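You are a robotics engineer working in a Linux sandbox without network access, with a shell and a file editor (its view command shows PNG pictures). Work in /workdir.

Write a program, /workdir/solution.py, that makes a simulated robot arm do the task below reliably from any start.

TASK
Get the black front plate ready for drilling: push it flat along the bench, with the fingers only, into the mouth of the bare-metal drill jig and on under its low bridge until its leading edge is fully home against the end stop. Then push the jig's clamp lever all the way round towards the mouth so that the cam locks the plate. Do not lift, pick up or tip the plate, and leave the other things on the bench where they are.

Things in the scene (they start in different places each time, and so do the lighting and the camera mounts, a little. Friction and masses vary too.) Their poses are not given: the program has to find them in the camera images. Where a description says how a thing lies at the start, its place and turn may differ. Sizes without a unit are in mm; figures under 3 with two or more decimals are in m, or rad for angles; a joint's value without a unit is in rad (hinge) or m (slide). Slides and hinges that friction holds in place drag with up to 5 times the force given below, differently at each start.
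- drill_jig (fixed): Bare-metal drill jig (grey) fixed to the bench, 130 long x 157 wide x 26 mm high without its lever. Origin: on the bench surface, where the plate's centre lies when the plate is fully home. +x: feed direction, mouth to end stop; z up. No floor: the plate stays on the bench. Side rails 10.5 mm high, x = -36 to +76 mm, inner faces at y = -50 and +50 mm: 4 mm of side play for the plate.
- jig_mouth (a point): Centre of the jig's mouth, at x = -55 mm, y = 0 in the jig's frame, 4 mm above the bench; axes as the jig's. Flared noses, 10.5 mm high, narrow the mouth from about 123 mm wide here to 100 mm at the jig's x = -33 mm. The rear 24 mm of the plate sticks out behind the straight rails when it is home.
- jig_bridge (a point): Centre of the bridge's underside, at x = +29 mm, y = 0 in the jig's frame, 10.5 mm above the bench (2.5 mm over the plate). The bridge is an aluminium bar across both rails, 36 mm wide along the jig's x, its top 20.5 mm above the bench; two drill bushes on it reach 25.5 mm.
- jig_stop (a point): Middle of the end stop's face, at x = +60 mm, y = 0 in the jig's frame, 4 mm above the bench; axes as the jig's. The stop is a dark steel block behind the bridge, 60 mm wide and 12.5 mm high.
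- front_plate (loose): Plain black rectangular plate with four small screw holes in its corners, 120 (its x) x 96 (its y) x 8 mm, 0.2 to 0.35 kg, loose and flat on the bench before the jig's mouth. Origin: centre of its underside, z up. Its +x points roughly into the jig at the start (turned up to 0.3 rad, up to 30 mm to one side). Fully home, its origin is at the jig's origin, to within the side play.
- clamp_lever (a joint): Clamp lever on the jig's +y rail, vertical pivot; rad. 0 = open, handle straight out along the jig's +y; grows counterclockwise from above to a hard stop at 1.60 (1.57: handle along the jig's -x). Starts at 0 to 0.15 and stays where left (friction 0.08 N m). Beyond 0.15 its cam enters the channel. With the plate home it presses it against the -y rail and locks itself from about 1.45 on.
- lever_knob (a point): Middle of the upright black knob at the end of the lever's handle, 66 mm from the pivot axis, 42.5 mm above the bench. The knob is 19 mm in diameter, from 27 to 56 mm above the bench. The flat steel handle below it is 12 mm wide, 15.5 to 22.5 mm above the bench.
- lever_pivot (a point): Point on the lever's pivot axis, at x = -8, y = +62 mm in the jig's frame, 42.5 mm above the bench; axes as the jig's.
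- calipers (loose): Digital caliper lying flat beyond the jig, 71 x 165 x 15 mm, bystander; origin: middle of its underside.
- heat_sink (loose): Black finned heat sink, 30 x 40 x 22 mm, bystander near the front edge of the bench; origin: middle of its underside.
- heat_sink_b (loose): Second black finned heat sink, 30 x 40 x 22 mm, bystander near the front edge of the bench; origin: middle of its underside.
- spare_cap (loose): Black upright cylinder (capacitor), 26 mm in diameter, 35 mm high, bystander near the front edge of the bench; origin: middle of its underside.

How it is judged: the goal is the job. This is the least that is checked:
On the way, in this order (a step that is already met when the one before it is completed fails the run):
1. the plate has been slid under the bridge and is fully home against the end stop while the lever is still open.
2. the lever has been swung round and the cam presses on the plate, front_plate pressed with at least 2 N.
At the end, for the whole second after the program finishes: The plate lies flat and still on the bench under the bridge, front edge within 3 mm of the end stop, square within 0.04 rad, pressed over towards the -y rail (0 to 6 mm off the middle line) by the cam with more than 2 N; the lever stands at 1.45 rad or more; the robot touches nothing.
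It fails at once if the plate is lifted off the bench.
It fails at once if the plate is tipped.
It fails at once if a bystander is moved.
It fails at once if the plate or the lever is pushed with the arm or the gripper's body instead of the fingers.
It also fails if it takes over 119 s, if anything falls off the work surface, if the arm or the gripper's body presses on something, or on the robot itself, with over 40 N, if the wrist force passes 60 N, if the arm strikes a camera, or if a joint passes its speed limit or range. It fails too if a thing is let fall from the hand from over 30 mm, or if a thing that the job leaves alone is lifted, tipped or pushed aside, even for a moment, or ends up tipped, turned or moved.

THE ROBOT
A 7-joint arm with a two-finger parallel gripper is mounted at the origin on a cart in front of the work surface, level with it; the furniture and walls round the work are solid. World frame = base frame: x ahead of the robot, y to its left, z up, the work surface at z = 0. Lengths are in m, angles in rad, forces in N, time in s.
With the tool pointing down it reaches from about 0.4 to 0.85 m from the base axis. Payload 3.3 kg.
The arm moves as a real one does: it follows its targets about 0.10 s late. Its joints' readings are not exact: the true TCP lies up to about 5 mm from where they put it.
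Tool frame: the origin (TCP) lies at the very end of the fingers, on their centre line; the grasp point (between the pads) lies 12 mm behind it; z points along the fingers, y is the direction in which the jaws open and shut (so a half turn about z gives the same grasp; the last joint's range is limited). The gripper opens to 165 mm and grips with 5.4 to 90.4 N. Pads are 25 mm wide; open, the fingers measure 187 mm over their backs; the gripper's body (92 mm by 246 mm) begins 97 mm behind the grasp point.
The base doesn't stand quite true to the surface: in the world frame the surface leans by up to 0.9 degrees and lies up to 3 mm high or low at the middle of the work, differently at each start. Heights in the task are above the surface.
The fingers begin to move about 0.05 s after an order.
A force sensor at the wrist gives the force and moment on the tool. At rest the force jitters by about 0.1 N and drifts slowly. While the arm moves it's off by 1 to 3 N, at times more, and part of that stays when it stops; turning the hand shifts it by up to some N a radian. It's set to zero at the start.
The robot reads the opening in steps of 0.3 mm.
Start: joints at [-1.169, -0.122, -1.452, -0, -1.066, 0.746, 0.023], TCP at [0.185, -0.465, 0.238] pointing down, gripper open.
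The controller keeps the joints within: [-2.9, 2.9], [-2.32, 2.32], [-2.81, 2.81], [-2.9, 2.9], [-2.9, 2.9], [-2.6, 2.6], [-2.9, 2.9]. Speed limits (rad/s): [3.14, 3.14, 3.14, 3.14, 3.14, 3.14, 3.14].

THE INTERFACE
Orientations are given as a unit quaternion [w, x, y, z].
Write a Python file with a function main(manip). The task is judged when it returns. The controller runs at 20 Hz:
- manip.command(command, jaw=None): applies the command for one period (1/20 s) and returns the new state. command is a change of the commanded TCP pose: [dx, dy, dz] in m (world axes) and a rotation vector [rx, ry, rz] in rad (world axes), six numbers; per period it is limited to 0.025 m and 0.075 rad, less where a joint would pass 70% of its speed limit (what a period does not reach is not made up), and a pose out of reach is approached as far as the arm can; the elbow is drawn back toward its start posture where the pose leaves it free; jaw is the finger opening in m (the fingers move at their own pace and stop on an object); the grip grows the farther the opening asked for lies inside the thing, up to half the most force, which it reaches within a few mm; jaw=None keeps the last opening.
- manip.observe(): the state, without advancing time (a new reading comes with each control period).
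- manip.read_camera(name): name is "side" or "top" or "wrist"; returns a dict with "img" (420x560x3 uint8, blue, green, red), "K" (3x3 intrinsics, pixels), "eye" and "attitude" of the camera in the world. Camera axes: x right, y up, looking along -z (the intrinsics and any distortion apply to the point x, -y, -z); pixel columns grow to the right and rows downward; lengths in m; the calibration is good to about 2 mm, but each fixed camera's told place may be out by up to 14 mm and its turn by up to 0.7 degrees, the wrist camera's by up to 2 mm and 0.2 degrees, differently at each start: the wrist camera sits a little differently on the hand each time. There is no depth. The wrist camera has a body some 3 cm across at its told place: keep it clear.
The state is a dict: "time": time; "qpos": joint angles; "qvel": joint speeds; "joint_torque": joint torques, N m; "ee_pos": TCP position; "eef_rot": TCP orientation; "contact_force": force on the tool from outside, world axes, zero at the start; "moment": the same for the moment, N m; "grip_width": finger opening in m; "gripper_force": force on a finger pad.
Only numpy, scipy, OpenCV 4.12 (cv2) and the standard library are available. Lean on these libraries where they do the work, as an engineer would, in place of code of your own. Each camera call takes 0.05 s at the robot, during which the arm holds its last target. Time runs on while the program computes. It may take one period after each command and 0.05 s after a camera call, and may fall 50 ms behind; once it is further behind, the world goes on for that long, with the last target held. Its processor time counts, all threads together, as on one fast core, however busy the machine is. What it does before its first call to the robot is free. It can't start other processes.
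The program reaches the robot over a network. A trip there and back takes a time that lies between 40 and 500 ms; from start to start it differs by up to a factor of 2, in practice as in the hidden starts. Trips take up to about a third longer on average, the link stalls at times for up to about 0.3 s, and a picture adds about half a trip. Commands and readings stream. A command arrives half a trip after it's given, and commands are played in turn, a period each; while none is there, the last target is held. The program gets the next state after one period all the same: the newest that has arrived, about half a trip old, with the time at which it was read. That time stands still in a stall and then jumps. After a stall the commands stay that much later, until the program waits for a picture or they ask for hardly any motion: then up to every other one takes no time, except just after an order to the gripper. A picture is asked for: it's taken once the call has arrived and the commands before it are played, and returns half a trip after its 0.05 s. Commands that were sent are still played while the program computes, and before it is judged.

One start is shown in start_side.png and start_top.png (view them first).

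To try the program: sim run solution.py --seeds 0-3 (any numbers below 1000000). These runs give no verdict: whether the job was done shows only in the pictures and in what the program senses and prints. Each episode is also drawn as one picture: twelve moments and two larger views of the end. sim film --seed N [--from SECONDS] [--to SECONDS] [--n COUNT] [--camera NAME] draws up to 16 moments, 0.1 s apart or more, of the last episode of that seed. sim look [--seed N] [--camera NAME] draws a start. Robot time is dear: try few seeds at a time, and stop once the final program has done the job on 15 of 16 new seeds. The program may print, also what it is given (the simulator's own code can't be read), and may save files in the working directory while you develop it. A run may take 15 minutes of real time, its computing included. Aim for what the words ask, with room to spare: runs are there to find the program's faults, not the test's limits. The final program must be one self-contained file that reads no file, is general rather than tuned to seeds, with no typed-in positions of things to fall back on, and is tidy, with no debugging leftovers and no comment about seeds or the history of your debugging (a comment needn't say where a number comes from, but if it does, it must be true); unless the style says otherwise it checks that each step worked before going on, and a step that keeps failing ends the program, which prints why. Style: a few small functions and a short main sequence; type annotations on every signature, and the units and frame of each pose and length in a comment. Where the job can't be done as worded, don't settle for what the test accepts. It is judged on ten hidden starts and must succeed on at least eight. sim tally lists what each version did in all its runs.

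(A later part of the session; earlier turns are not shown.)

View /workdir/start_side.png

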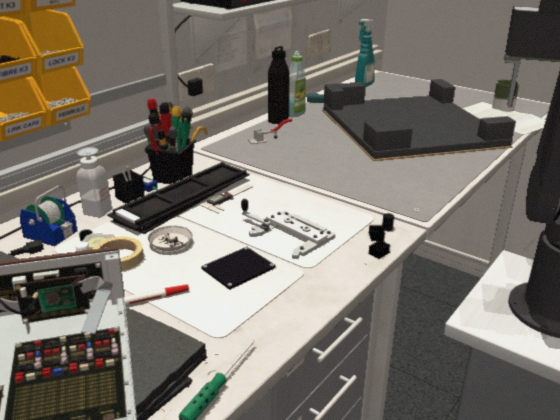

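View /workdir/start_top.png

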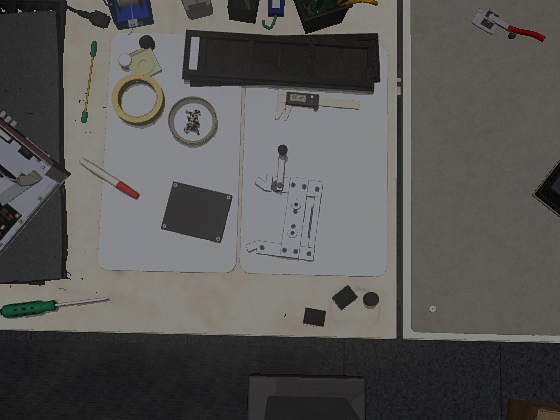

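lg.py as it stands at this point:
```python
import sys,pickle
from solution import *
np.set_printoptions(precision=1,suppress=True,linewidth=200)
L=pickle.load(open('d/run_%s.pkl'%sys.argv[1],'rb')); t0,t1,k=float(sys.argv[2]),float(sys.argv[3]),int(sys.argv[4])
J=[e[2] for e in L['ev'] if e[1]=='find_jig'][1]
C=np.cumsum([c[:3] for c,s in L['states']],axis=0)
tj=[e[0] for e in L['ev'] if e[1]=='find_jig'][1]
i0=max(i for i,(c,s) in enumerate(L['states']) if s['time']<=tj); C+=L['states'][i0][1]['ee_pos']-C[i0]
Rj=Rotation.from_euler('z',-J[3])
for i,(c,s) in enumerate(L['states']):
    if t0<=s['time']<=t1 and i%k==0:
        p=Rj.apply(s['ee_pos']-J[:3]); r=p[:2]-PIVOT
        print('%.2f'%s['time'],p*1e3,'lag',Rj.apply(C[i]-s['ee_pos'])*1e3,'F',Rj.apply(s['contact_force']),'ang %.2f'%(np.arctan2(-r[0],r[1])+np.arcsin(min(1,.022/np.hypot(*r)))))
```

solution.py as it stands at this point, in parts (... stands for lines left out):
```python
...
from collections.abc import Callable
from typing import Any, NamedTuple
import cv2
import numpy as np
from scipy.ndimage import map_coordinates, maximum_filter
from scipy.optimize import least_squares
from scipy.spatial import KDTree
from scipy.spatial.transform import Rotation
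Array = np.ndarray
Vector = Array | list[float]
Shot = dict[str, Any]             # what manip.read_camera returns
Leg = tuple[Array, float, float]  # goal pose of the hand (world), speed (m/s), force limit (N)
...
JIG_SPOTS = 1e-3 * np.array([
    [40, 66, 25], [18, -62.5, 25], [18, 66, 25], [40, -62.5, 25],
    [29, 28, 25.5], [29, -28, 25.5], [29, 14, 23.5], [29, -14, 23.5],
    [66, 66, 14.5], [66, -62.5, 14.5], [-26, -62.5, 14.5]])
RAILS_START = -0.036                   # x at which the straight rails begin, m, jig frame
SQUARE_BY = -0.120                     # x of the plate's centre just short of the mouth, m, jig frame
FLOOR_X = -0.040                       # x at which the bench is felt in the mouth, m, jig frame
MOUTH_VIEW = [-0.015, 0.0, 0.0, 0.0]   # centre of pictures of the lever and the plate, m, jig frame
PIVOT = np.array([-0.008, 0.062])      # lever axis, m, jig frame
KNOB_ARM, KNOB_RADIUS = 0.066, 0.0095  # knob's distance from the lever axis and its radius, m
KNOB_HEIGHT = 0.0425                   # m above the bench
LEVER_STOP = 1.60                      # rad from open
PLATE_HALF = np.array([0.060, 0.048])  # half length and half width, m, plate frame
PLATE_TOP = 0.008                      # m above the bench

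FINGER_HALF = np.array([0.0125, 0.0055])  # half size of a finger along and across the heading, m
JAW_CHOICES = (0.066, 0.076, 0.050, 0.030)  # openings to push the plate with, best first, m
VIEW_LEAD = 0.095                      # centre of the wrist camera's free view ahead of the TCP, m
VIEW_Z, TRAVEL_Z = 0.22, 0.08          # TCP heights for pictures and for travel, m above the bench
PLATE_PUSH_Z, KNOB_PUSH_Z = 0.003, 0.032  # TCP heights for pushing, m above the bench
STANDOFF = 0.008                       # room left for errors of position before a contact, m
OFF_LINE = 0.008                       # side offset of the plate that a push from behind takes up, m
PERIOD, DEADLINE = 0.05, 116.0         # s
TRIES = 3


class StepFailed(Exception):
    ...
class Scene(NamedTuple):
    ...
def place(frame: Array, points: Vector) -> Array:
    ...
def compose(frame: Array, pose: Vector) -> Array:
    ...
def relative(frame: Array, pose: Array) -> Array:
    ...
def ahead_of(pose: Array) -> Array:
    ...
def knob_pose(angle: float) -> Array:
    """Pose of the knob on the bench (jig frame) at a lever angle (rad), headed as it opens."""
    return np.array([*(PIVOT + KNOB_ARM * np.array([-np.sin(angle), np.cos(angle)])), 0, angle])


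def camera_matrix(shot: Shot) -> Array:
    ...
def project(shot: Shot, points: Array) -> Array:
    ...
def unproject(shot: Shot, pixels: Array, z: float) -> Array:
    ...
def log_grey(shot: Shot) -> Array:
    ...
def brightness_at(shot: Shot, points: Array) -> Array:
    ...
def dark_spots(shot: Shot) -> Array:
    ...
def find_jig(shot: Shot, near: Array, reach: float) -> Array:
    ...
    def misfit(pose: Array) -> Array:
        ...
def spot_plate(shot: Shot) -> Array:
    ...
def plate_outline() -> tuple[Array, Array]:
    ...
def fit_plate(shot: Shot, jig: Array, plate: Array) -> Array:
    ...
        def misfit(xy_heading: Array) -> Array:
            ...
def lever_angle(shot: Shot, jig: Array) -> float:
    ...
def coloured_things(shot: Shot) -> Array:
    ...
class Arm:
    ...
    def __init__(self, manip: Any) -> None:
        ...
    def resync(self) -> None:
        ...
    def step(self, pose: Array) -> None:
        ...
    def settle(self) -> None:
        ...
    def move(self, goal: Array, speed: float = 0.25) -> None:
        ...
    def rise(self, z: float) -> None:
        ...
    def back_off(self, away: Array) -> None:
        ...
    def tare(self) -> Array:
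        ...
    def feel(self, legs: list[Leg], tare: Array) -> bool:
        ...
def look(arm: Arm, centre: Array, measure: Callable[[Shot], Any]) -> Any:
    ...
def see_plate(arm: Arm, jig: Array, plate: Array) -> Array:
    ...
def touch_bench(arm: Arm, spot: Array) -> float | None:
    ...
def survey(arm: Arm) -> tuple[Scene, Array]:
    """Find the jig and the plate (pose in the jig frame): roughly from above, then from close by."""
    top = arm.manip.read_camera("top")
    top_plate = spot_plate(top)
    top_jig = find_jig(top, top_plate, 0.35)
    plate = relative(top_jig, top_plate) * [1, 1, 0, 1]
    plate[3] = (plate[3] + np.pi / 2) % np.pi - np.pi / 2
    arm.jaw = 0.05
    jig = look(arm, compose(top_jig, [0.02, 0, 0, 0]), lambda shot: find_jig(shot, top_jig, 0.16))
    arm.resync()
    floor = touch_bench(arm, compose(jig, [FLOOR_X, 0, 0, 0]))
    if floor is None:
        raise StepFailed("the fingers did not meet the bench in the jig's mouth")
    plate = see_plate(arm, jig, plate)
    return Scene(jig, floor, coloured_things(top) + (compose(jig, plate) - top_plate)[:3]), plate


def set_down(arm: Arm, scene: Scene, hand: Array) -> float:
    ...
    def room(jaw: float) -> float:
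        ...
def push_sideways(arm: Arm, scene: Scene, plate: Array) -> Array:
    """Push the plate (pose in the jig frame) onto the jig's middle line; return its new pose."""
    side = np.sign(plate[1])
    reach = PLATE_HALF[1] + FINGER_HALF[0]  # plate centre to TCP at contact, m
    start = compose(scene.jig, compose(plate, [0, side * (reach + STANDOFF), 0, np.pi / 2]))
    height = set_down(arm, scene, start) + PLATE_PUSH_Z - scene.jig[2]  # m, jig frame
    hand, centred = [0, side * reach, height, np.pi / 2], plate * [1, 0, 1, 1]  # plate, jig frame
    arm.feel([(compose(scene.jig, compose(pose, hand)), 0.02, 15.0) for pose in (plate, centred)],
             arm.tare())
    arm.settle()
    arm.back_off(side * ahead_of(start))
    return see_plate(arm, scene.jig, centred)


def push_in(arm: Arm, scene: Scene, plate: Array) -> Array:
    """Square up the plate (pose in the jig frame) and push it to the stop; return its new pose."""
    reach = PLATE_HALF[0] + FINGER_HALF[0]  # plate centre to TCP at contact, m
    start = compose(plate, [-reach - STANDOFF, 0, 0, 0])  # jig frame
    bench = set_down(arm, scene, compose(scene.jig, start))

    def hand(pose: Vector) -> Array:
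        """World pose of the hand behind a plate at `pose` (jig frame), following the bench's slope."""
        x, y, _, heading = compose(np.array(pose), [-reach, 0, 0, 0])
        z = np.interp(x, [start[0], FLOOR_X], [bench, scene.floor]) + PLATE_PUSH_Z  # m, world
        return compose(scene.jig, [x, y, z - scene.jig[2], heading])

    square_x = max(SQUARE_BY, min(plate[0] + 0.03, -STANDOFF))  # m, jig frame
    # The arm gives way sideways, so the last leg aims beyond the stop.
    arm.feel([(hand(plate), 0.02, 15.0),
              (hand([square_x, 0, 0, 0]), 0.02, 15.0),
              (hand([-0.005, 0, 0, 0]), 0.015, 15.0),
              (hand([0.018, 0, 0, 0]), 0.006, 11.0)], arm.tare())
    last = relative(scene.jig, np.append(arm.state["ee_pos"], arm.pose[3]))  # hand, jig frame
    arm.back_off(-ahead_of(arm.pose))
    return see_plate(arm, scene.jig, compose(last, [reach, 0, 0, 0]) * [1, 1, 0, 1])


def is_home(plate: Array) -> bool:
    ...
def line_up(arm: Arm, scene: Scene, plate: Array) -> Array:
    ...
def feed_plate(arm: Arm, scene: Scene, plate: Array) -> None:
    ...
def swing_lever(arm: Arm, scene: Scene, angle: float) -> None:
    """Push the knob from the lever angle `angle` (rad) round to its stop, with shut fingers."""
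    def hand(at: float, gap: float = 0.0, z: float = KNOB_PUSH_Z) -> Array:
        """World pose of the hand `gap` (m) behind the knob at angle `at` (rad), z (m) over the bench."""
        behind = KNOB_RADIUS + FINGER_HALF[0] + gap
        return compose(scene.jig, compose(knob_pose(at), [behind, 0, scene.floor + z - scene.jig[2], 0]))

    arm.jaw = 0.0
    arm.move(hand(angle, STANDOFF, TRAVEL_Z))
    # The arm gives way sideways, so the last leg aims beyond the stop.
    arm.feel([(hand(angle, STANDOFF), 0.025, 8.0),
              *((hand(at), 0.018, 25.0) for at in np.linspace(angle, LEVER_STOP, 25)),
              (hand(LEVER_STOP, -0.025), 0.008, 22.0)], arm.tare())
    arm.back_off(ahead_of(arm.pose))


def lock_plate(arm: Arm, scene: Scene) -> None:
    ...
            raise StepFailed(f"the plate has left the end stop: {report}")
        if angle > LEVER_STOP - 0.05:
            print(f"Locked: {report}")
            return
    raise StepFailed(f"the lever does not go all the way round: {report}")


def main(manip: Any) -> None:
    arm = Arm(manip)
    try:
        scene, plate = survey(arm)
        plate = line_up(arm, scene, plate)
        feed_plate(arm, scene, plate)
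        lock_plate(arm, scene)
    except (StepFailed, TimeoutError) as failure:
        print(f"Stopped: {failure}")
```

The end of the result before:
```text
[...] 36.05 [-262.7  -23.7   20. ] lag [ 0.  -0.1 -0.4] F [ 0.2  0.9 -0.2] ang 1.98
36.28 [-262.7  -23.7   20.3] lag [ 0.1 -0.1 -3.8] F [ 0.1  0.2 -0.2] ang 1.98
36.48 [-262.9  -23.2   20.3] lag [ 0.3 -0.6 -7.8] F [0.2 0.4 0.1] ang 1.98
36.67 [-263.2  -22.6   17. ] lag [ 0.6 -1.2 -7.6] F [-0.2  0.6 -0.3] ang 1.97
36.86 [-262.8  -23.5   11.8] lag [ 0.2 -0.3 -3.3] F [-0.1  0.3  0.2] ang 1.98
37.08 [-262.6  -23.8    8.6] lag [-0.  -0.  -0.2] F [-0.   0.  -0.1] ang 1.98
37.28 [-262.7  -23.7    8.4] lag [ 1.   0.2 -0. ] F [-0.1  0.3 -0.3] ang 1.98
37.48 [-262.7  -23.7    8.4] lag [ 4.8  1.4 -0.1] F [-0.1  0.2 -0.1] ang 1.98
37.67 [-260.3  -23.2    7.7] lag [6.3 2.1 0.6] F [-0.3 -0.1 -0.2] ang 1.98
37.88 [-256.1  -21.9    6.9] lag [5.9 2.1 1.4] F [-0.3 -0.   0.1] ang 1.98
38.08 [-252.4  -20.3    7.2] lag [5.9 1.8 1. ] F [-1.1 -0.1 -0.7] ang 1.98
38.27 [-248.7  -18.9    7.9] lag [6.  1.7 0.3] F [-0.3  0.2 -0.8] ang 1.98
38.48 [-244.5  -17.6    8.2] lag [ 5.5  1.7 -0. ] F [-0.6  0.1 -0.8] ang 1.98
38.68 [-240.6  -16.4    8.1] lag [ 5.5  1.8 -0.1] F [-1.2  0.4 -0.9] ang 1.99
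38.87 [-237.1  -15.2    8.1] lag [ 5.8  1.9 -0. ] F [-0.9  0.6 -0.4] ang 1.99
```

```bash
cd /workdir; python3 - <<'E'
s=open('solution.py').read()
s=s.replace("PLATE_PUSH_Z, KNOB_PUSH_Z = 0.003, 0.032 ","PLATE_PUSH_Z, KNOB_PUSH_Z = 0.0035, 0.032 ")
s=s.replace('''    def hand(pose: Vector) -> Array:
        """World pose of the hand behind a plate at `pose` (jig frame), following the bench's slope."""
        x, y, _, heading = compose(np.array(pose), [-reach, 0, 0, 0])
        z = np.interp(x, [start[0], FLOOR_X], [bench, scene.floor]) + PLATE_PUSH_Z  # m, world
        return compose(scene.jig, [x, y, z - scene.jig[2], heading])
''','''    def hand(pose: Vector) -> Array:
        """World pose of the hand behind a plate at `pose` (jig frame), following the bench's slope."""
        x, y, sink, heading = compose(np.array(pose), [-reach, 0, 0, 0])
        z = np.interp(x, [start[0], FLOOR_X], [bench, scene.floor]) + PLATE_PUSH_Z  # m, world
        return compose(scene.jig, [x, y, z + sink - scene.jig[2], heading])
''')
s=s.replace('''    # The arm gives way sideways, so the last leg aims beyond the stop.
    arm.feel([(hand(plate), 0.02, 15.0),
              (hand([square_x, 0, 0, 0]), 0.02, 15.0),
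              (hand([-0.005, 0, 0, 0]), 0.015, 15.0),
              (hand([0.018, 0, 0, 0]), 0.006, 11.0)], arm.tare())''','''    # The fingers sink a little as they go, so that their friction holds the plate down.
    # The arm gives way sideways, so the last leg aims beyond the stop.
    arm.feel([(hand(plate), 0.02, 15.0),
              (hand([square_x, 0, -0.0003, 0]), 0.02, 15.0),
              (hand([-0.005, 0, -0.0006, 0]), 0.015, 15.0),
              (hand([0.018, 0, -0.0018, 0]), 0.006, 11.0)], arm.tare())''')
s=s.replace("0.008, 22.0)]","0.008, 20.0)]")
open('solution.py','w').write(s)
E
cat solution.py devtail.py > dev.py; for s in 47 20 12; do sim run dev.py --seeds $s; done
```

```text
seed 47: ran (77.86 s)
  peaks (forces smoothed over 0.04 s; joint_speed as a share of its limit): {'wrist_N': 27.28, 'joint_speed': 0.37}
  printed:
      0.0 find_jig [  594.2    69.1     3.3 -1689.9]
      6.3 find_jig [  585.2    54.     -1.7 -1688. ]
     12.6 touch_bench 0.9 (exp -1.7) jaw 0.05
     15.2 fit_plate (([-162.7,  -10.3,   -0. ,  218.1]), ([-163. ,   -9.1,    0. ,  213.2]))
     23.6 touch_bench 0.3 (exp 0.9) jaw 0.066
     31.5 fit_plate (([-163. ,   -0. ,    0. ,  213.2]), ([-163.5,    0.1,    0. ,  215.8]))
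     38.5 touch_bench 0.2 (exp 0.9) jaw 0.066
     56.0 fit_plate (([-0.1,  0. ,  0. ,  0. ]), ([0.1, 0.8, 0. , 0.7]))
     57.1 lever_angle 0.08
     75.9 lever_angle 1.6
     75.9 fit_plate (([0., 0., 0., 0.]), ([ 0.1, -1.8,  0. ,  0.8]))
    Locked: lever at 1.60 rad; plate at x = 0.1 mm, y = -1.8 mm, turned 0.001 rad in the jig's frame
    log 387942
seed 47 drawn, picture: /workdir/pics/film_8_47.png
1 run
seed 20: ran (76.76 s)
  peaks (forces smoothed over 0.04 s; joint_speed as a share of its limit): {'wrist_N': 25.79, 'joint_speed': 0.37}
  printed:
      0.0 find_jig [  534.4    -5.3     4.4 -1560.1]
      5.6 find_jig [  539.9     6.3     3.7 -1563.9]
     11.8 touch_bench 3.9 (exp 3.7) jaw 0.05
     14.7 fit_plate (([-202.8,  -24.1,   -0. ,  296. ]), ([-202.9,  -22.6,    0. ,  288.2]))
     23.3 touch_bench 1.6 (exp 3.9) jaw 0.066
     31.2 fit_plate (([-202.9,   -0. ,    0. ,  288.2]), ([-202.8,    1.8,    0. ,  290.1]))
     38.2 touch_bench 1.7 (exp 3.9) jaw 0.066
     57.1 fit_plate (([0.8, 0.1, 0. , 0. ]), ([-0.2,  0.4,  0. ,  2.8]))
     58.0 lever_angle 0.113
     74.9 lever_angle 1.603
     74.9 fit_plate (([0., 0., 0., 0.]), ([-0. , -1.3,  0. ,  3.3]))
    Locked: lever at 1.60 rad; plate at x = -0.0 mm, y = -1.3 mm, turned 0.003 rad in the jig's frame
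    log 390289
seed 20 drawn, picture: /workdir/pics/film_9_20.png
1 run
seed 12: ran (75.31 s)
  peaks (forces smoothed over 0.04 s; joint_speed as a share of its limit): {'wrist_N': 24.09, 'joint_speed': 0.37}
  printed:
      0.0 find_jig [  559.8    83.6    -1.1 -1675. ]
      6.1 find_jig [  562.6    70.6     3.8 -1668.4]
     12.4 touch_bench 4.2 (exp 3.8) jaw 0.05
     15.0 fit_plate (([-204.5,  -15.3,    0. , -230. ]), ([-206.1,  -14.3,    0. , -231.1]))
     23.0 touch_bench 1.8 (exp 4.2) jaw 0.066
     30.0 fit_plate (([-206.1,   -0. ,    0. , -231.1]), ([-205.6,    1.7,    0. , -232. ]))
     36.7 touch_bench 3.7 (exp 4.2) jaw 0.076
     55.4 fit_plate (([0.1, 0.4, 0. , 0. ]), ([0.2, 0.5, 0. , 3.1]))
     56.3 lever_angle 0.138
     73.6 lever_angle 1.608
     73.6 fit_plate (([0., 0., 0., 0.]), ([ 0.2, -1.5,  0. ,  4.5]))
    Locked: lever at 1.61 rad; plate at x = 0.2 mm, y = -1.5 mm, turned 0.004 rad in the jig's frame
    log 359150
seed 12 drawn, picture: /workdir/pics/film_10_12.png
1 run
```

```bash
cd /workdir; python3 lg.py 387942 40.5 54.5 7; sim film --seed 47 --from 40 --to 55 --n 12 --camera wrist
for s in $(seq 50 109); do f=$(sim look --seed $s --camera top | awk '{print $2}'); mv $f looks/$s.png; done
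cat > t4.py <<'E'
from solution import *
import pickle,glob
o=pickle.load(open('d/p1_408435.pkl','rb')); R=[]
for f in sorted(glob.glob('looks/*')):
    c=dict(o[0],img=cv2.imread(f))
    try:
        p=spot_plate(c); j=find_jig(c,p,.35); r=relative(j,p); r[3]=(r[3]+np.pi/2)%np.pi-np.pi/2
        n=(KDTree(dark_spots(c)).query(project(c,place(j,JIG_SPOTS)))[0]<2.5).sum(); R.append([*r,j[3],n])
    except StepFailed as e: print(f,e)
R=np.array(R); print(len(R),R.min(0).round(3),R.max(0).round(3))
for f in glob.glob('d/run_*'):
    L=pickle.load(open(f,'rb')); J=[e[2] for e in L['ev'] if e[1]=='find_jig'][1]; c=L['shots'][1][2]
    print(f,KDTree(dark_spots(c)).query(project(c,place(J,JIG_SPOTS)))[0].round(1))
E
python3 t4.py
```

```text
40.50 [-242.   -17.2    5.3] lag [-0.1  0.   0.1] F [-0.5  0.2 -0.2] ang 1.99
40.85 [-242.   -17.2    5.3] lag [5.7 1.2 0.1] F [-0.1  0.2 -0.1] ang 1.99
41.20 [-239.6  -17.9    3.3] lag [9.9 4.1 2.1] F [-1.6 -0.3 -0.1] ang 1.99
41.55 [-231.3  -14.4    4.9] lag [8.2 3.  0.5] F [-1.7  0.1 -1.1] ang 1.99
41.90 [-224.2  -11.8    5.3] lag [7.6 2.8 0.1] F [-1.7 -0.  -0.4] ang 2.00
42.26 [-217.5   -9.4    5.3] lag [7.4 2.8 0.1] F [-1.4  0.6 -0.5] ang 2.00
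42.59 [-211.4   -7.1    5.3] lag [7.8 2.9 0. ] F [-1.7 -0.1 -0.6] ang 2.00
42.96 [-205.    -4.6    5.3] lag [ 7.9  2.9 -0. ] F [-1.9  0.1  0.1] ang 2.00
43.29 [-198.8   -2.3    5.3] lag [ 7.8  2.3 -0. ] F [-2.2 -0.5  0. ] ang 2.01
43.64 [-192.4   -0.     5.3] lag [ 6.7 -0.  -0. ] F [-1.9 -0.   1. ] ang 2.01
43.99 [-187.1    0.     5.3] lag [ 6.7 -0.  -0. ] F [-2.6 -0.1  1. ] ang 2.02
44.30 [-182.5    0.     5.3] lag [ 7.3 -0.  -0. ] F [-2.8  0.2  1.8] ang 2.03
44.67 [-176.8    0.     5.3] lag [ 6.9 -0.1 -0. ] F [-3.3 -0.4  1.8] ang 2.05
45.05 [-171.2    0.1    5.3] lag [ 6.5 -0.1 -0. ] F [-3.6  0.4  2.8] ang 2.06
45.39 [-166.     0.     5.4] lag [ 6.6 -0.1 -0. ] F [-3.9  0.3  2.5] ang 2.07
45.76 [-160.4   -0.     5.3] lag [ 6.3 -0.   0. ] F [-3.5  0.   3. ] ang 2.09
46.08 [-155.6   -0.     5.3] lag [6.8 0.  0.1] F [-4.1 -0.   2.9] ang 2.11
46.44 [-149.9   -0.1    5.1] lag [6.3 0.1 0.2] F [-3.7  0.   2.6] ang 2.13
46.77 [-144.9   -0.2    5.1] lag [6.5 0.1 0.2] F [-3.8 -0.2  2.6] ang 2.14
47.14 [-139.4   -0.2    5.1] lag [6.3 0.1 0.2] F [-3.1 -0.2  2.1] ang 2.16
47.48 [-134.3   -0.1    5.1] lag [6.4 0.1 0.2] F [-3.1 -0.1  2.1] ang 2.19
47.85 [-128.8   -0.1    5.2] lag [6.2 0.1 0.2] F [-3.1 -0.   1.8] ang 2.21
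48.20 [-123.5   -0.1    5.2] lag [6.2 0.1 0.2] F [-3.2  0.1  1.5] ang 2.23
48.55 [-118.3   -0.1    5.2] lag [6.3 0.1 0.1] F [-3.   0.2  1.5] ang 2.26
48.90 [-113.    -0.1    5.2] lag [6.3 0.  0.1] F [-3.2  0.1  2.2] ang 2.29
49.25 [-107.8   -0.     5.3] lag [6.3 0.  0.1] F [-3.2  0.   1.8] ang 2.32
49.60 [-102.5   -0.     5.3] lag [6.3 0.  0.1] F [-3.1  0.2  1.9] ang 2.35
49.94 [-97.4  -0.    5.3] lag [6.4 0.  0.1] F [-3.   0.4  2.1] ang 2.38
50.31 [-91.9  -0.    5.3] lag [ 6.2 -0.   0.1] F [-3.7 -0.2  2.2] ang 2.42
50.63 [-87.   -0.    5.3] lag [ 6.6 -0.   0.1] F [-3.7  0.2  2.4] ang 2.46
50.99 [-81.6   0.    5.3] lag [ 5.1 -0.   0. ] F [-3.9  0.3  2.9] ang 2.50
51.36 [-76.9   0.    5.3] lag [ 2.4 -0.  -0.1] F [-3.7 -0.2  3.4] ang 2.54
51.70 [-75.    0.    5.2] lag [ 2.6 -0.  -0.1] F [-3.7  0.1  3.4] ang 2.56
52.04 [-72.9  -0.    5.1] lag [ 2.6  0.  -0. ] F [-3.6 -0.   3.5] ang 2.58
52.39 [-72.8  -0.    5.1] lag [ 4.6  0.  -0.2] F [-7.7  0.1  3.1] ang 2.58
52.73 [-72.7   0.    5.2] lag [ 6.6 -0.  -0.3] F [-10.9   0.1   2.9] ang 2.58
53.10 [-72.6   0.1   5.2] lag [-0.1 -0.1 -0.4] F [-13.7  -0.8   3.1] ang 2.58
53.44 [-72.7   0.    5.2] lag [-11.8  -0.   -0.4] F [-7.5  1.7  2.6] ang 2.58
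53.75 [-76.9  -2.3   3.5] lag [-7.7  2.3  1.3] F [ 0.  -0.4 -0.2] ang 2.56
54.15 [-84.2  -0.1   4.5] lag [-0.4  0.1 16.5] F [-0.6 -0.1 -0.2] ang 2.48
54.49 [-83.5  -0.3   7.4] lag [-1.1  0.3 72.6] F [-0.5  0.1 -2.5] ang 2.49
picture: /workdir/pics/part_0_47.png
100 [-2.25e-01 -3.00e-02  1.00e-03 -3.04e-01 -1.75e+00  1.10e+01] [-0.158  0.026  0.035  0.296 -1.437 11.   ]
d/run_408435.pkl [0.3 0.2 0.2 0.2 0.3 0.2 0.3 0.4 0.1 0.1 0.2]
d/run_378671.pkl [0.1 0.1 0.2 0.2 0.2 0.4 0.5 0.6 0.1 0.1 0.1]
d/run_398470.pkl [0.2 0.1 0.1 0.2 0.1 0.3 0.4 0.6 0.7 0.3 0.3]
d/run_359150.pkl [0.1 0.2 0.1 0.4 0.2 0.4 0.4 0.8 0.4 0.2 0.3]
d/run_390289.pkl [0.2 0.2 0.1 0.1 0.1 0.3 0.5 0.5 0.5 0.1 0.2]
d/run_387942.pkl [0.3 0.8 0.  0.1 0.1 0.2 0.6 0.5 0.2 0.2 0.1]
```

View /workdir/pics/part_0_47.png

```bash
cd /workdir; sed -n 1,62p solution.py; awk 'length>105' solution.py; wc -l solution.py
```

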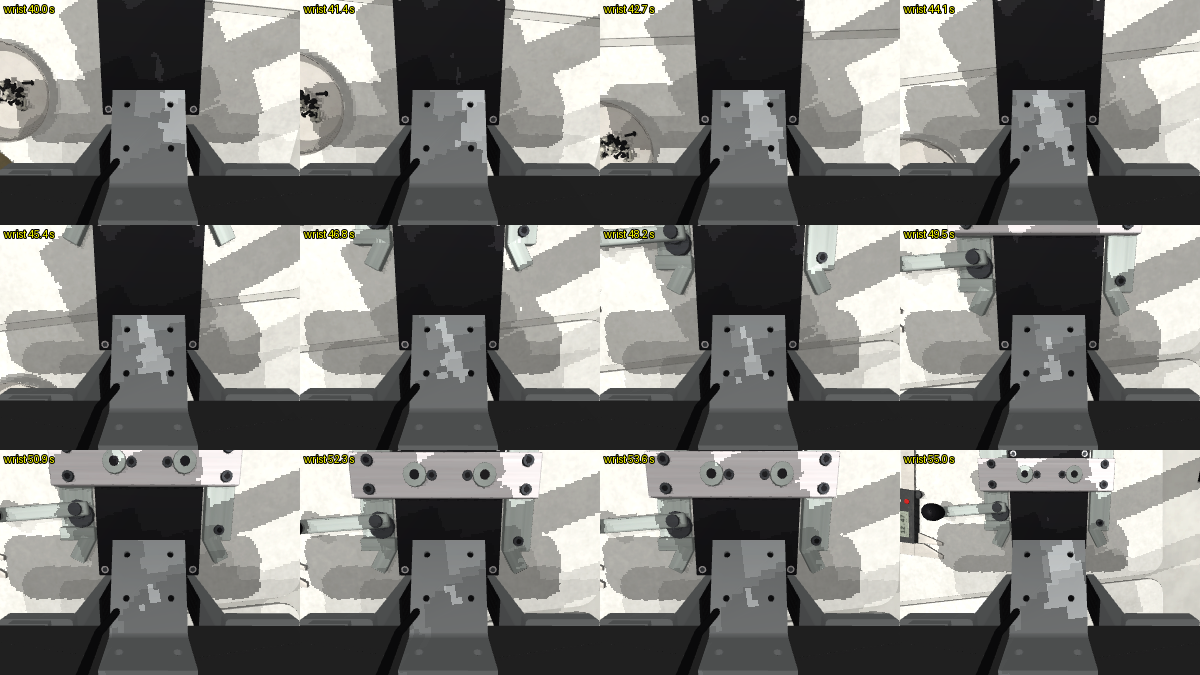

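```text
"""Push the front plate home in the drill jig and lock it with the clamp lever.

Lengths are in m, angles in rad, forces in N. A pose is the array [x, y, z, heading], the
heading being a turn about the vertical. The hand always points down; its pose is that of the
TCP, headed towards the wrist camera, so that the jaws open across the heading.
"""
from collections.abc import Callable
from typing import Any, NamedTuple

import cv2
import numpy as np
from scipy.ndimage import map_coordinates, maximum_filter
from scipy.optimize import least_squares
from scipy.spatial import KDTree
from scipy.spatial.transform import Rotation

Array = np.ndarray
Vector = Array | list[float]
Shot = dict[str, Any]             # what manip.read_camera returns
Leg = tuple[Array, float, float]  # goal pose of the hand (world), speed (m/s), force limit (N)

# Centres of the jig's dark screw sockets and bush bores, m, jig frame; a diagonal pair first.
JIG_SPOTS = 1e-3 * np.array([
    [40, 66, 25], [18, -62.5, 25], [18, 66, 25], [40, -62.5, 25],
    [29, 28, 25.5], [29, -28, 25.5], [29, 14, 23.5], [29, -14, 23.5],
    [66, 66, 14.5], [66, -62.5, 14.5], [-26, -62.5, 14.5]])
RAILS_START = -0.036                   # x at which the straight rails begin, m, jig frame
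SQUARE_BY = -0.120                     # x of the plate's centre just short of the mouth, m, jig frame
FLOOR_X = -0.040                       # x at which the bench is felt in the mouth, m, jig frame
MOUTH_VIEW = [-0.015, 0.0, 0.0, 0.0]   # centre of pictures of the lever and the plate, m, jig frame
PIVOT = np.array([-0.008, 0.062])      # lever axis, m, jig frame
KNOB_ARM, KNOB_RADIUS = 0.066, 0.0095  # knob's distance from the lever axis and its radius, m
KNOB_HEIGHT = 0.0425                   # m above the bench
LEVER_STOP = 1.60                      # rad from open
PLATE_HALF = np.array([0.060, 0.048])  # half length and half width, m, plate frame
PLATE_TOP = 0.008                      # m above the bench

FINGER_HALF = np.array([0.0125, 0.0055])  # half size of a finger along and across the heading, m
JAW_CHOICES = (0.066, 0.076, 0.050, 0.030)  # openings to push the plate with, best first, m
VIEW_LEAD = 0.095                      # centre of the wrist camera's free view ahead of the TCP, m
VIEW_Z, TRAVEL_Z = 0.22, 0.08          # TCP heights for pictures and for travel, m above the bench
PLATE_PUSH_Z, KNOB_PUSH_Z = 0.0035, 0.032  # TCP heights for pushing, m above the bench
STANDOFF = 0.008                       # room left for errors of position before a contact, m
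OFF_LINE = 0.008                       # side offset of the plate that a push from behind takes up, m
PERIOD, DEADLINE = 0.05, 116.0         # s
TRIES = 3


class StepFailed(Exception):
    """A step of the job did not work; the message says why."""


class Scene(NamedTuple):
    """What stays in place during the job."""

    jig: Array        # pose of the jig as the wrist camera sees it, m and rad, world
    floor: float      # height of the TCP when the fingers touch the bench in the jig, m, world
    obstacles: Array  # points to keep the fingers away from, m, world


# ---------------------------------------------------------------- geometry

496 solution.py
```

```bash
cd /workdir; python3 - <<'E'
s=open('solution.py').read()
a=s.index('FINGER_HALF = '); b=s.index('TRIES = 3')
s=s[:a]+'''FINGER_HALF = (0.0125, 0.0055)         # half size of a finger along and across the heading, m
JAW_CHOICES = (0.066, 0.076, 0.05, 0.03)  # openings to push the plate with, best first, m
VIEW_LEAD = 0.095                      # centre of the wrist camera's free view ahead of the TCP, m
VIEW_Z, TRAVEL_Z = 0.22, 0.08          # TCP heights for pictures and for travel, m above the bench
PLATE_PUSH_Z = 0.0035                  # TCP height for pushing the plate, m above the bench
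KNOB_PUSH_Z = 0.032                    # TCP height for pushing the knob, m above the bench
STANDOFF = 0.008                       # room left for errors of position before a contact, m
OFF_LINE = 0.008                       # largest side offset left to the push from behind, m
PERIOD, DEADLINE = 0.05, 116.0         # control period and time at which to give up, s
'''+s[b:]
s=s.replace('''def main(manip: Any) -> None:
''','''def main(manip: Any) -> None:
    """Do the job, or stop and print why it could not be done."""
''')
s=s.replace('''    arm.jaw = 0.05
''','''    arm.jaw = 0.05  # m, narrow enough to reach in between the jig's noses
''')
s=s.replace('''    hand, centred = [0, side * reach, height, np.pi / 2], plate * [1, 0, 1, 1]  # plate, jig frame
''','''    hand = [0, side * reach, height, np.pi / 2]  # plate frame
    centred = plate * [1, 0, 1, 1]               # jig frame
''')
s=s.replace('''    """Pose of the knob on the bench (jig frame) at a lever angle (rad), headed as it opens."""''','''    """Pose (jig frame) under the knob at a lever angle (rad), headed the way the lever opens."""''')
s=s.replace('''    plate = relative(top_jig, top_plate) * [1, 1, 0, 1]
    plate[3] = (plate[3] + np.pi / 2) % np.pi - np.pi / 2
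''','''    plate = relative(top_jig, top_plate) * [1, 1, 0, 1]    # jig frame
    plate[3] = (plate[3] + np.pi / 2) % np.pi - np.pi / 2  # the end facing the jig is ahead
''')
s=s.replace('''    top_plate = spot_plate(top)
    top_jig = find_jig(top, top_plate, 0.35)
''','''    top_plate = spot_plate(top)                            # world
    top_jig = find_jig(top, top_plate, 0.35)               # world
''')
s=s.replace('''    return Scene(jig, floor, coloured_things(top) + (compose(jig, plate) - top_plate)[:3]), plate''','''    top_error = (top_plate - compose(jig, plate))[:3]      # m, world axes
    return Scene(jig, floor, coloured_things(top) - top_error), plate''')
open('solution.py','w').write(s)
E
sim run solution.py --seeds 200-203
```

```text
seed 200: ran (58.23 s)
  peaks (forces smoothed over 0.04 s; joint_speed as a share of its limit): {'wrist_N': 24.99, 'joint_speed': 0.36}
  printed:
    Locked: lever at 1.61 rad; plate at x = 0.1 mm, y = -1.2 mm, turned 0.006 rad in the jig's frame
seed 201: ran (57.47 s)
  peaks (forces smoothed over 0.04 s; joint_speed as a share of its limit): {'wrist_N': 26.49, 'joint_speed': 0.36}
  printed:
    Locked: lever at 1.61 rad; plate at x = 0.0 mm, y = -1.5 mm, turned 0.004 rad in the jig's frame
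seed 202: ran (58.65 s)
  peaks (forces smoothed over 0.04 s; joint_speed as a share of its limit): {'wrist_N': 23.14, 'joint_speed': 0.36}
  printed:
    Locked: lever at 1.60 rad; plate at x = -0.3 mm, y = -1.6 mm, turned 0.001 rad in the jig's frame
seed 203: ran (76.18 s)
  peaks (forces smoothed over 0.04 s; joint_speed as a share of its limit): {'wrist_N': 24.1, 'joint_speed': 0.39}
  printed:
    Locked: lever at 1.61 rad; plate at x = 0.4 mm, y = -1.7 mm, turned 0.003 rad in the jig's frame
seed 200 drawn, picture: /workdir/pics/film_14_200.png
seed 201 drawn, picture: /workdir/pics/film_14_201.png
seed 202 drawn, picture: /workdir/pics/film_14_202.png
seed 203 drawn, picture: /workdir/pics/film_14_203.png
4 run
```

```bash
cd /workdir; sim run solution.py --seeds 204-209 | grep -v drawn
```

View /workdir/pics/film_14_203.png

```text
seed 204: ran (78.01 s)
  peaks (forces smoothed over 0.04 s; joint_speed as a share of its limit): {'wrist_N': 24.69, 'joint_speed': 0.37}
  printed:
    Locked: lever at 1.60 rad; plate at x = -0.1 mm, y = -1.7 mm, turned 0.002 rad in the jig's frame
seed 205: ran (76.7 s)
  peaks (forces smoothed over 0.04 s; joint_speed as a share of its limit): {'wrist_N': 26.0, 'joint_speed': 0.37}
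  printed:
    Locked: lever at 1.60 rad; plate at x = 0.1 mm, y = -1.6 mm, turned 0.007 rad in the jig's frame
seed 206: ran (76.0 s)
  peaks (forces smoothed over 0.04 s; joint_speed as a share of its limit): {'wrist_N': 24.54, 'joint_speed': 0.37}
  printed:
    Locked: lever at 1.61 rad; plate at x = -0.2 mm, y = -1.6 mm, turned 0.008 rad in the jig's frame
seed 207: ran (59.89 s)
  peaks (forces smoothed over 0.04 s; joint_speed as a share of its limit): {'wrist_N': 23.9, 'joint_speed': 0.36}
  printed:
    Locked: lever at 1.60 rad; plate at x = 0.2 mm, y = -2.3 mm, turned -0.001 rad in the jig's frame
seed 208: ran (75.94 s)
  peaks (forces smoothed over 0.04 s; joint_speed as a share of its limit): {'wrist_N': 25.95, 'joint_speed': 0.37}
  printed:
    Locked: lever at 1.59 rad; plate at x = -0.2 mm, y = -1.8 mm, turned -0.001 rad in the jig's frame
seed 209: ran (79.53 s)
  peaks (forces smoothed over 0.04 s; joint_speed as a share of its limit): {'wrist_N': 25.51, 'joint_speed': 0.38}
  printed:
    Locked: lever at 1.60 rad; plate at x = 0.2 mm, y = -1.7 mm, turned -0.001 rad in the jig's frame
6 run
```

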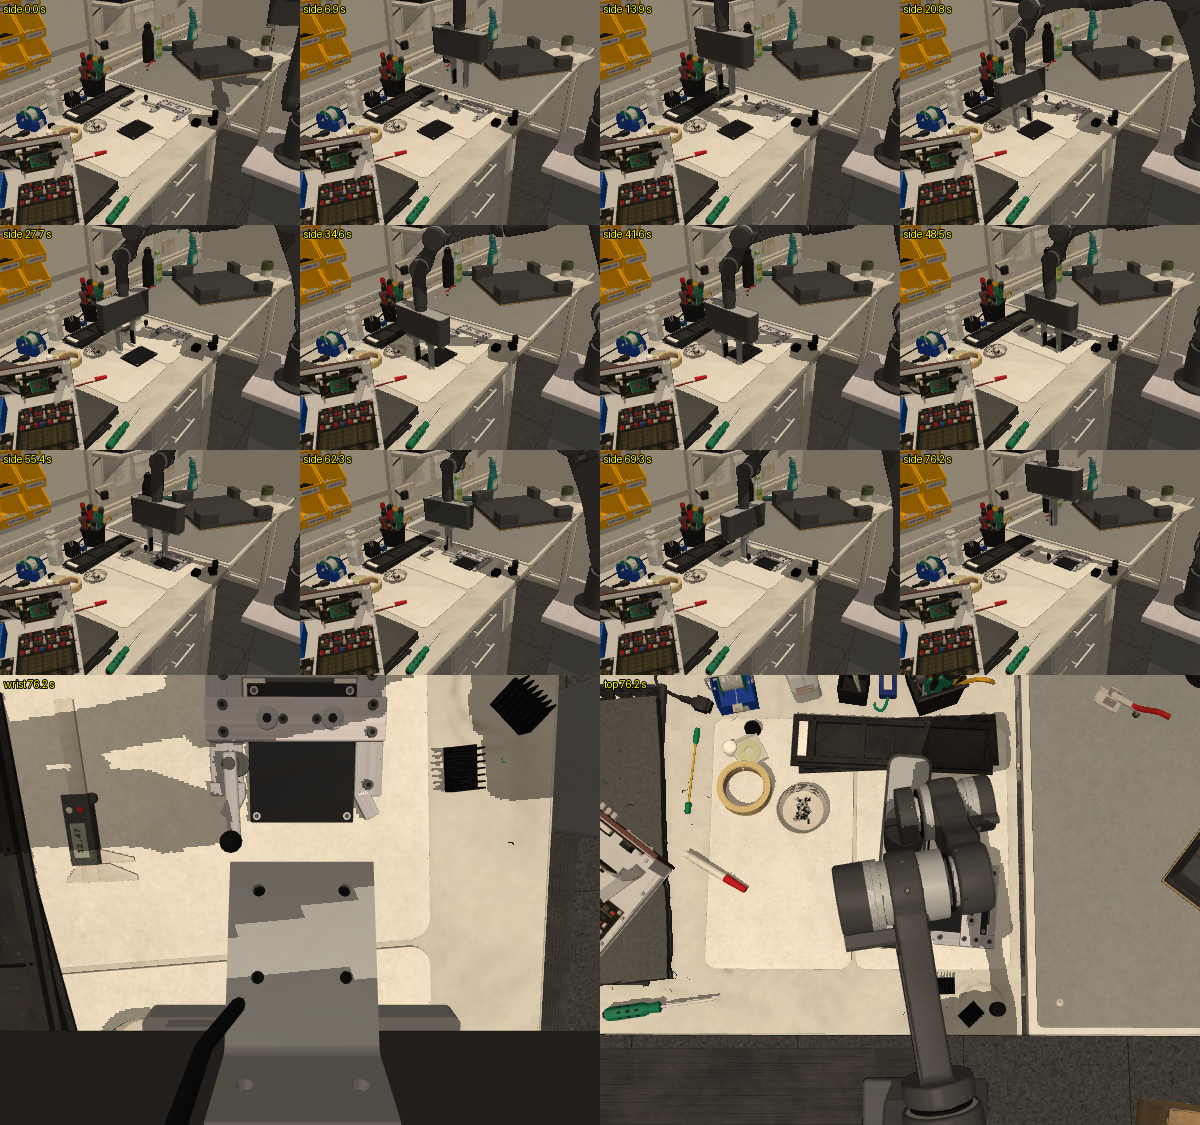

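```bash
cd /workdir; sim run solution.py --seeds 210-215 | grep -v drawn; sim tally; python3 - <<'E'
import cv2,glob,numpy as np
E=[];S=[]
for s in range(200,216):
    im=cv2.imread(glob.glob(f'pics/film_*_{s}.png')[0])
    E.append(cv2.resize(im[675:885,0:600],None,fx=.8,fy=.8,interpolation=cv2.INTER_AREA))
    S.append(cv2.resize(np.hstack([im[80:160,90:230],im[530:610,990:1130]]),(480,137),interpolation=cv2.INTER_CUBIC))
T=[np.vstack(p) for p in zip(E,S)]
cv2.imwrite('m.png',np.vstack([np.hstack(T[i:i+4]) for i in range(0,16,4)]))
E
```

View /workdir/m.png

```text
seed 210: ran (61.48 s)
  peaks (forces smoothed over 0.04 s; joint_speed as a share of its limit): {'wrist_N': 24.04, 'joint_speed': 0.37}
  printed:
    Locked: lever at 1.60 rad; plate at x = 0.3 mm, y = -1.4 mm, turned 0.002 rad in the jig's frame
seed 211: ran (76.26 s)
  peaks (forces smoothed over 0.04 s; joint_speed as a share of its limit): {'wrist_N': 24.78, 'joint_speed': 0.39}
  printed:
    Locked: lever at 1.60 rad; plate at x = -0.1 mm, y = -2.0 mm, turned -0.001 rad in the jig's frame
seed 212: ran (76.84 s)
  peaks (forces smoothed over 0.04 s; joint_speed as a share of its limit): {'wrist_N': 23.75, 'joint_speed': 0.37}
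  printed:
    Locked: lever at 1.61 rad; plate at x = -0.7 mm, y = -1.6 mm, turned 0.002 rad in the jig's frame
seed 213: ran (75.08 s)
  peaks (forces smoothed over 0.04 s; joint_speed as a share of its limit): {'wrist_N': 24.57, 'joint_speed': 0.39}
  printed:
    Locked: lever at 1.61 rad; plate at x = -0.1 mm, y = -1.6 mm, turned 0.008 rad in the jig's frame
seed 214: ran (72.47 s)
  peaks (forces smoothed over 0.04 s; joint_speed as a share of its limit): {'wrist_N': 23.82, 'joint_speed': 0.4}
  printed:
    Locked: lever at 1.60 rad; plate at x = -0.4 mm, y = -1.9 mm, turned -0.002 rad in the jig's frame
seed 215: ran (83.39 s)
  peaks (forces smoothed over 0.04 s; joint_speed as a share of its limit): {'wrist_N': 26.87, 'joint_speed': 0.37}
  printed:
    Stopped: the lever's knob could not be made out
6 run
version 1, p0.py: 1 runs, on seeds 1; peak wrist force 1 N, highest fall 0 mm, largest shift of a thing to be left alone 0 mm
version 2, p1.py: 1 runs, on seeds 1; peak wrist force 4 N, highest fall 0 mm, largest shift of a thing to be left alone 0 mm
version 3, p2.py: 1 runs, on seeds 1; peak wrist force 10 N, highest fall 0 mm, largest shift of a thing to be left alone 0 mm
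version 4, dev.py: 2 runs, on seeds 1,49; peak wrist force 12 N, highest fall 0 mm, largest shift of a thing to be left alone 0 mm
version 5, dev.py: 2 runs, on seeds 29,49; peak wrist force 27 N, highest fall 0 mm, largest shift of a thing to be left alone 0 mm
version 6, dev.py: 3 runs, on seeds 12,20,47; peak wrist force 27 N, highest fall 0 mm, largest shift of a thing to be left alone 0 mm
version 7, solution.py as it stands: 16 runs, on seeds 200-215; peak wrist force 27 N, highest fall 0 mm, largest shift of a thing to be left alone 0 mm
```

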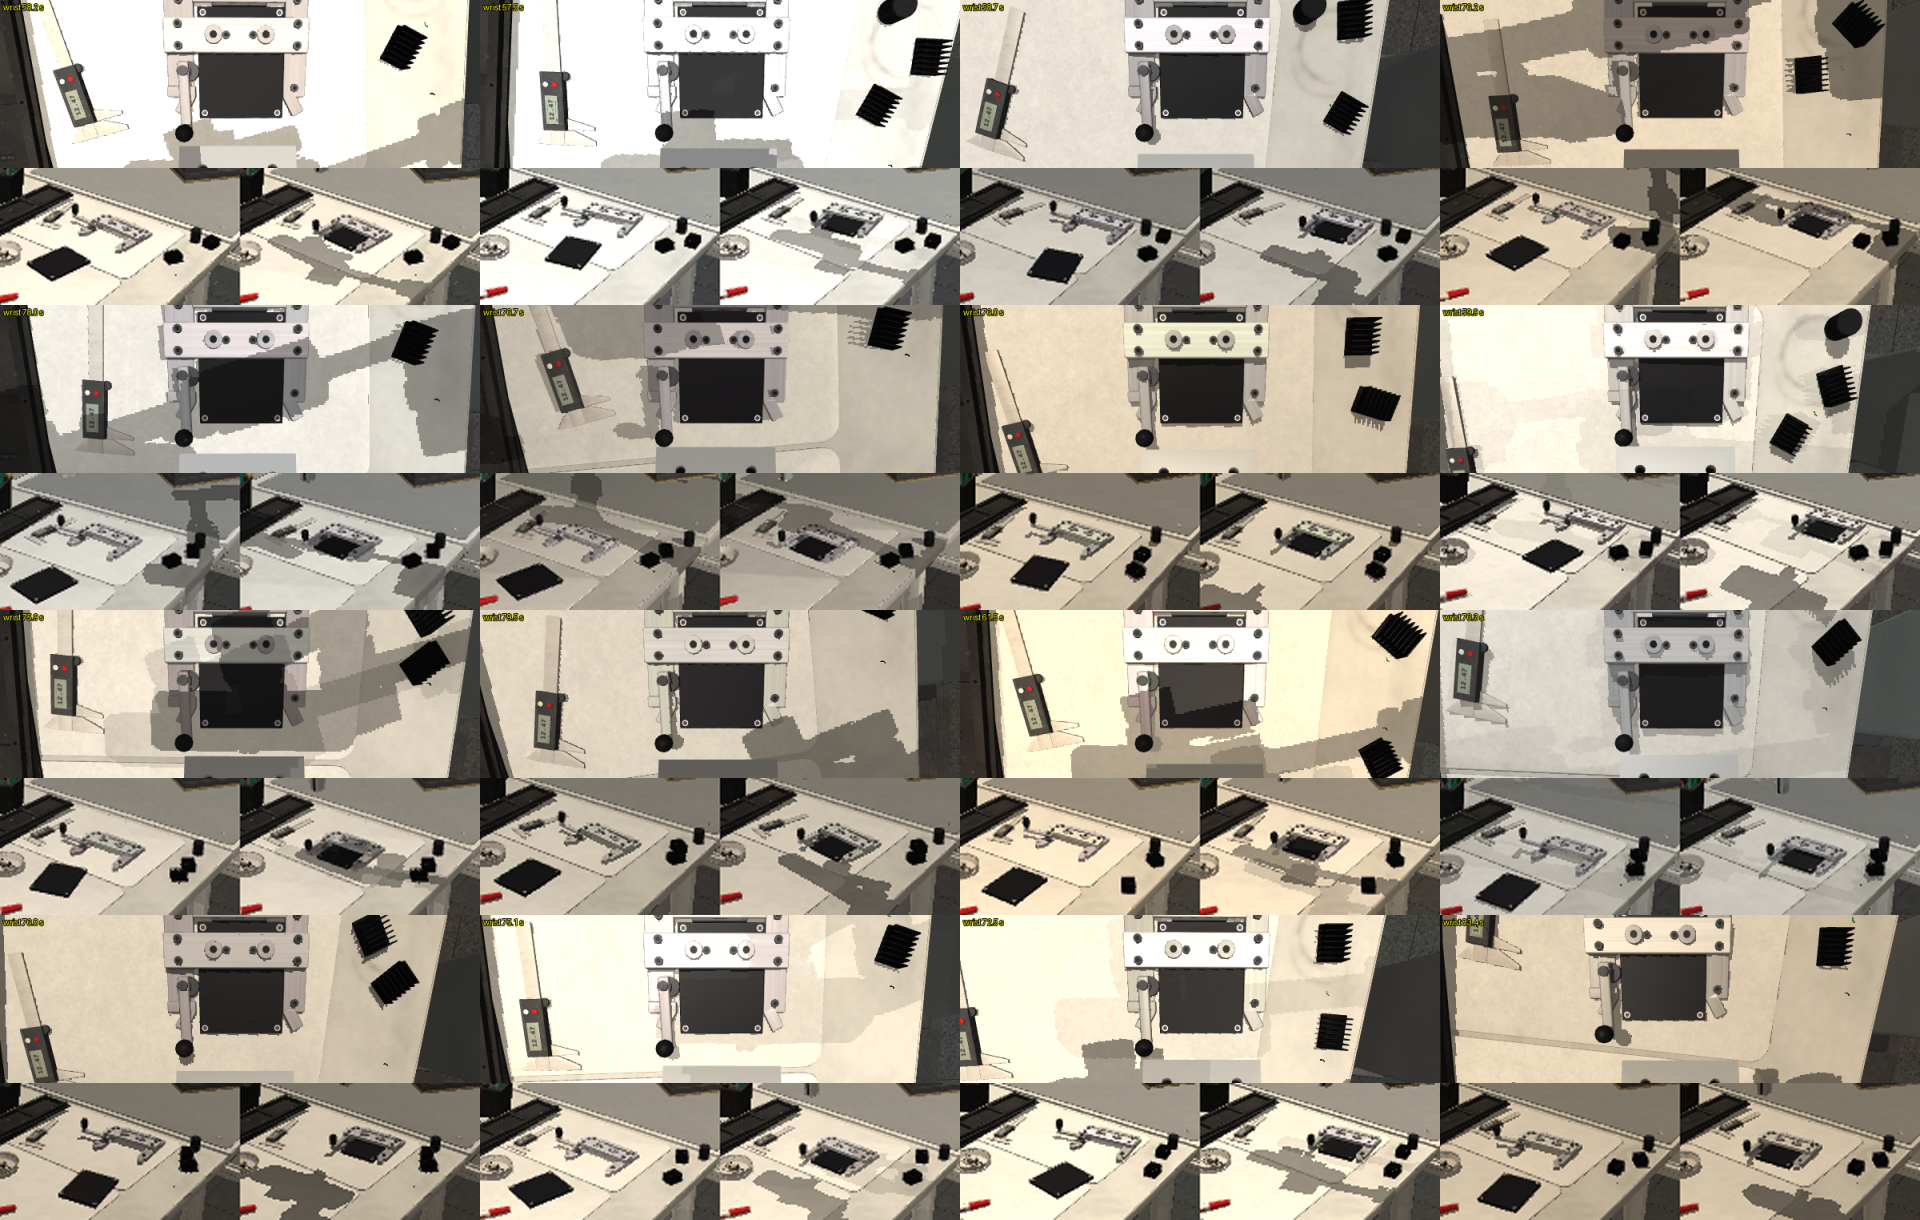

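```bash
cd /workdir; python3 - <<'E'
import cv2,glob,numpy as np
o=[]
for s in (214,215):
    im=cv2.imread(glob.glob(f'pics/film_*_{s}.png')[0])[675:885,170:400]
    o.append(cv2.resize(im,None,fx=3.5,fy=3.5,interpolation=cv2.INTER_CUBIC))
    g=cv2.cvtColor(im,cv2.COLOR_BGR2GRAY); b=cv2.blur(g,(17,17)); b[:135]=255; b[:,90:]=255
    v,u=np.unravel_index(b.argmin(),b.shape); print(s,g[v,u-13:u+14])
cv2.imwrite('m.png',np.hstack(o))
E
rm -rf __pycache__; grep -nE "open\(|pickle|seed" solution.py
```

View /workdir/m.png

```text
214 [242 184  17  22  24  26  27  30  19  21  23  23  49  48  45  41  35  28
  25  23  21  18  16  14  67 241 241]
215 [211  66  21  22  24  27  33  40  46  50  49  44  38  30  27  24  20  18
  17  16  12  11  10   9   9  51  99]
```

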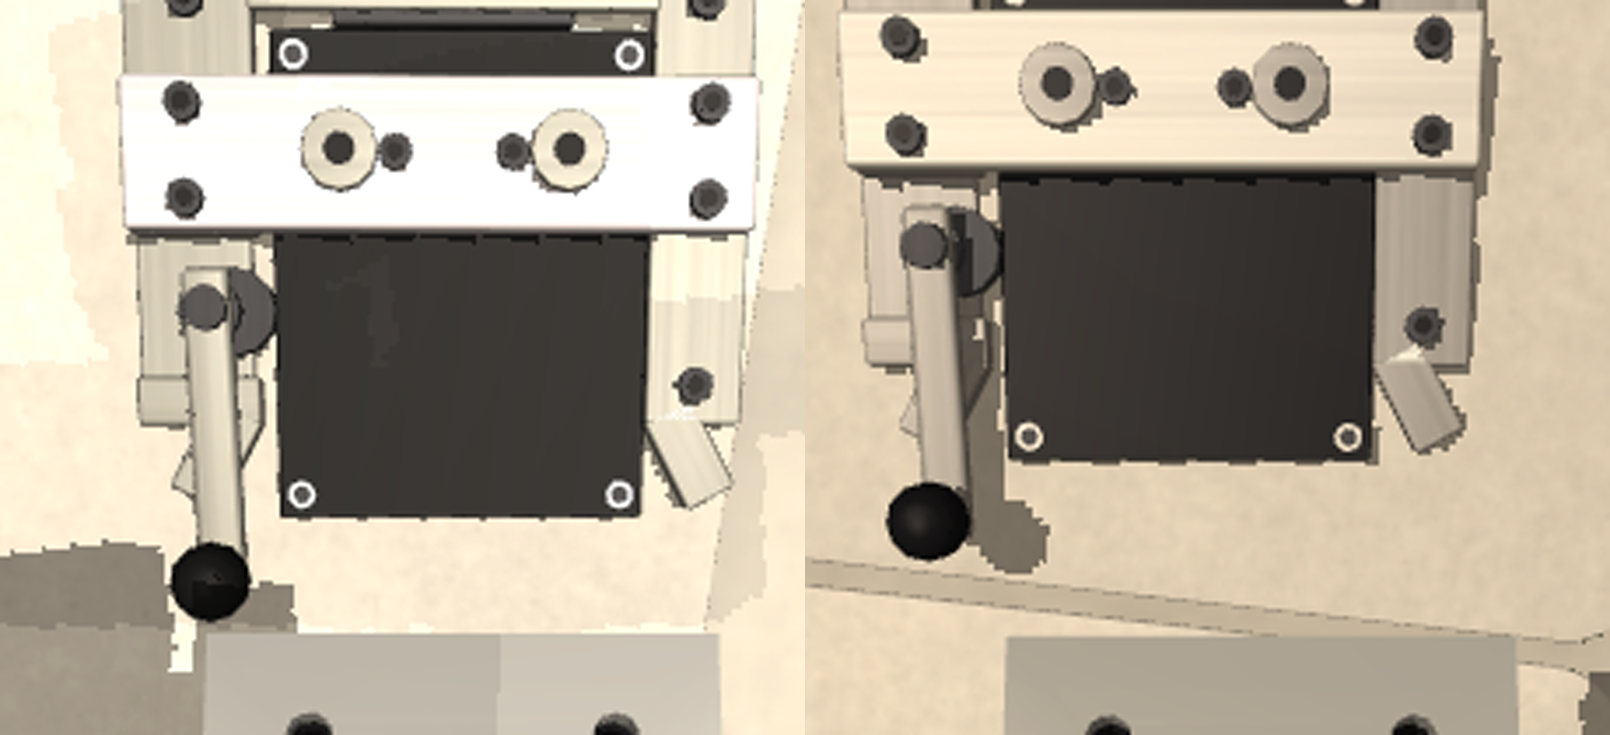

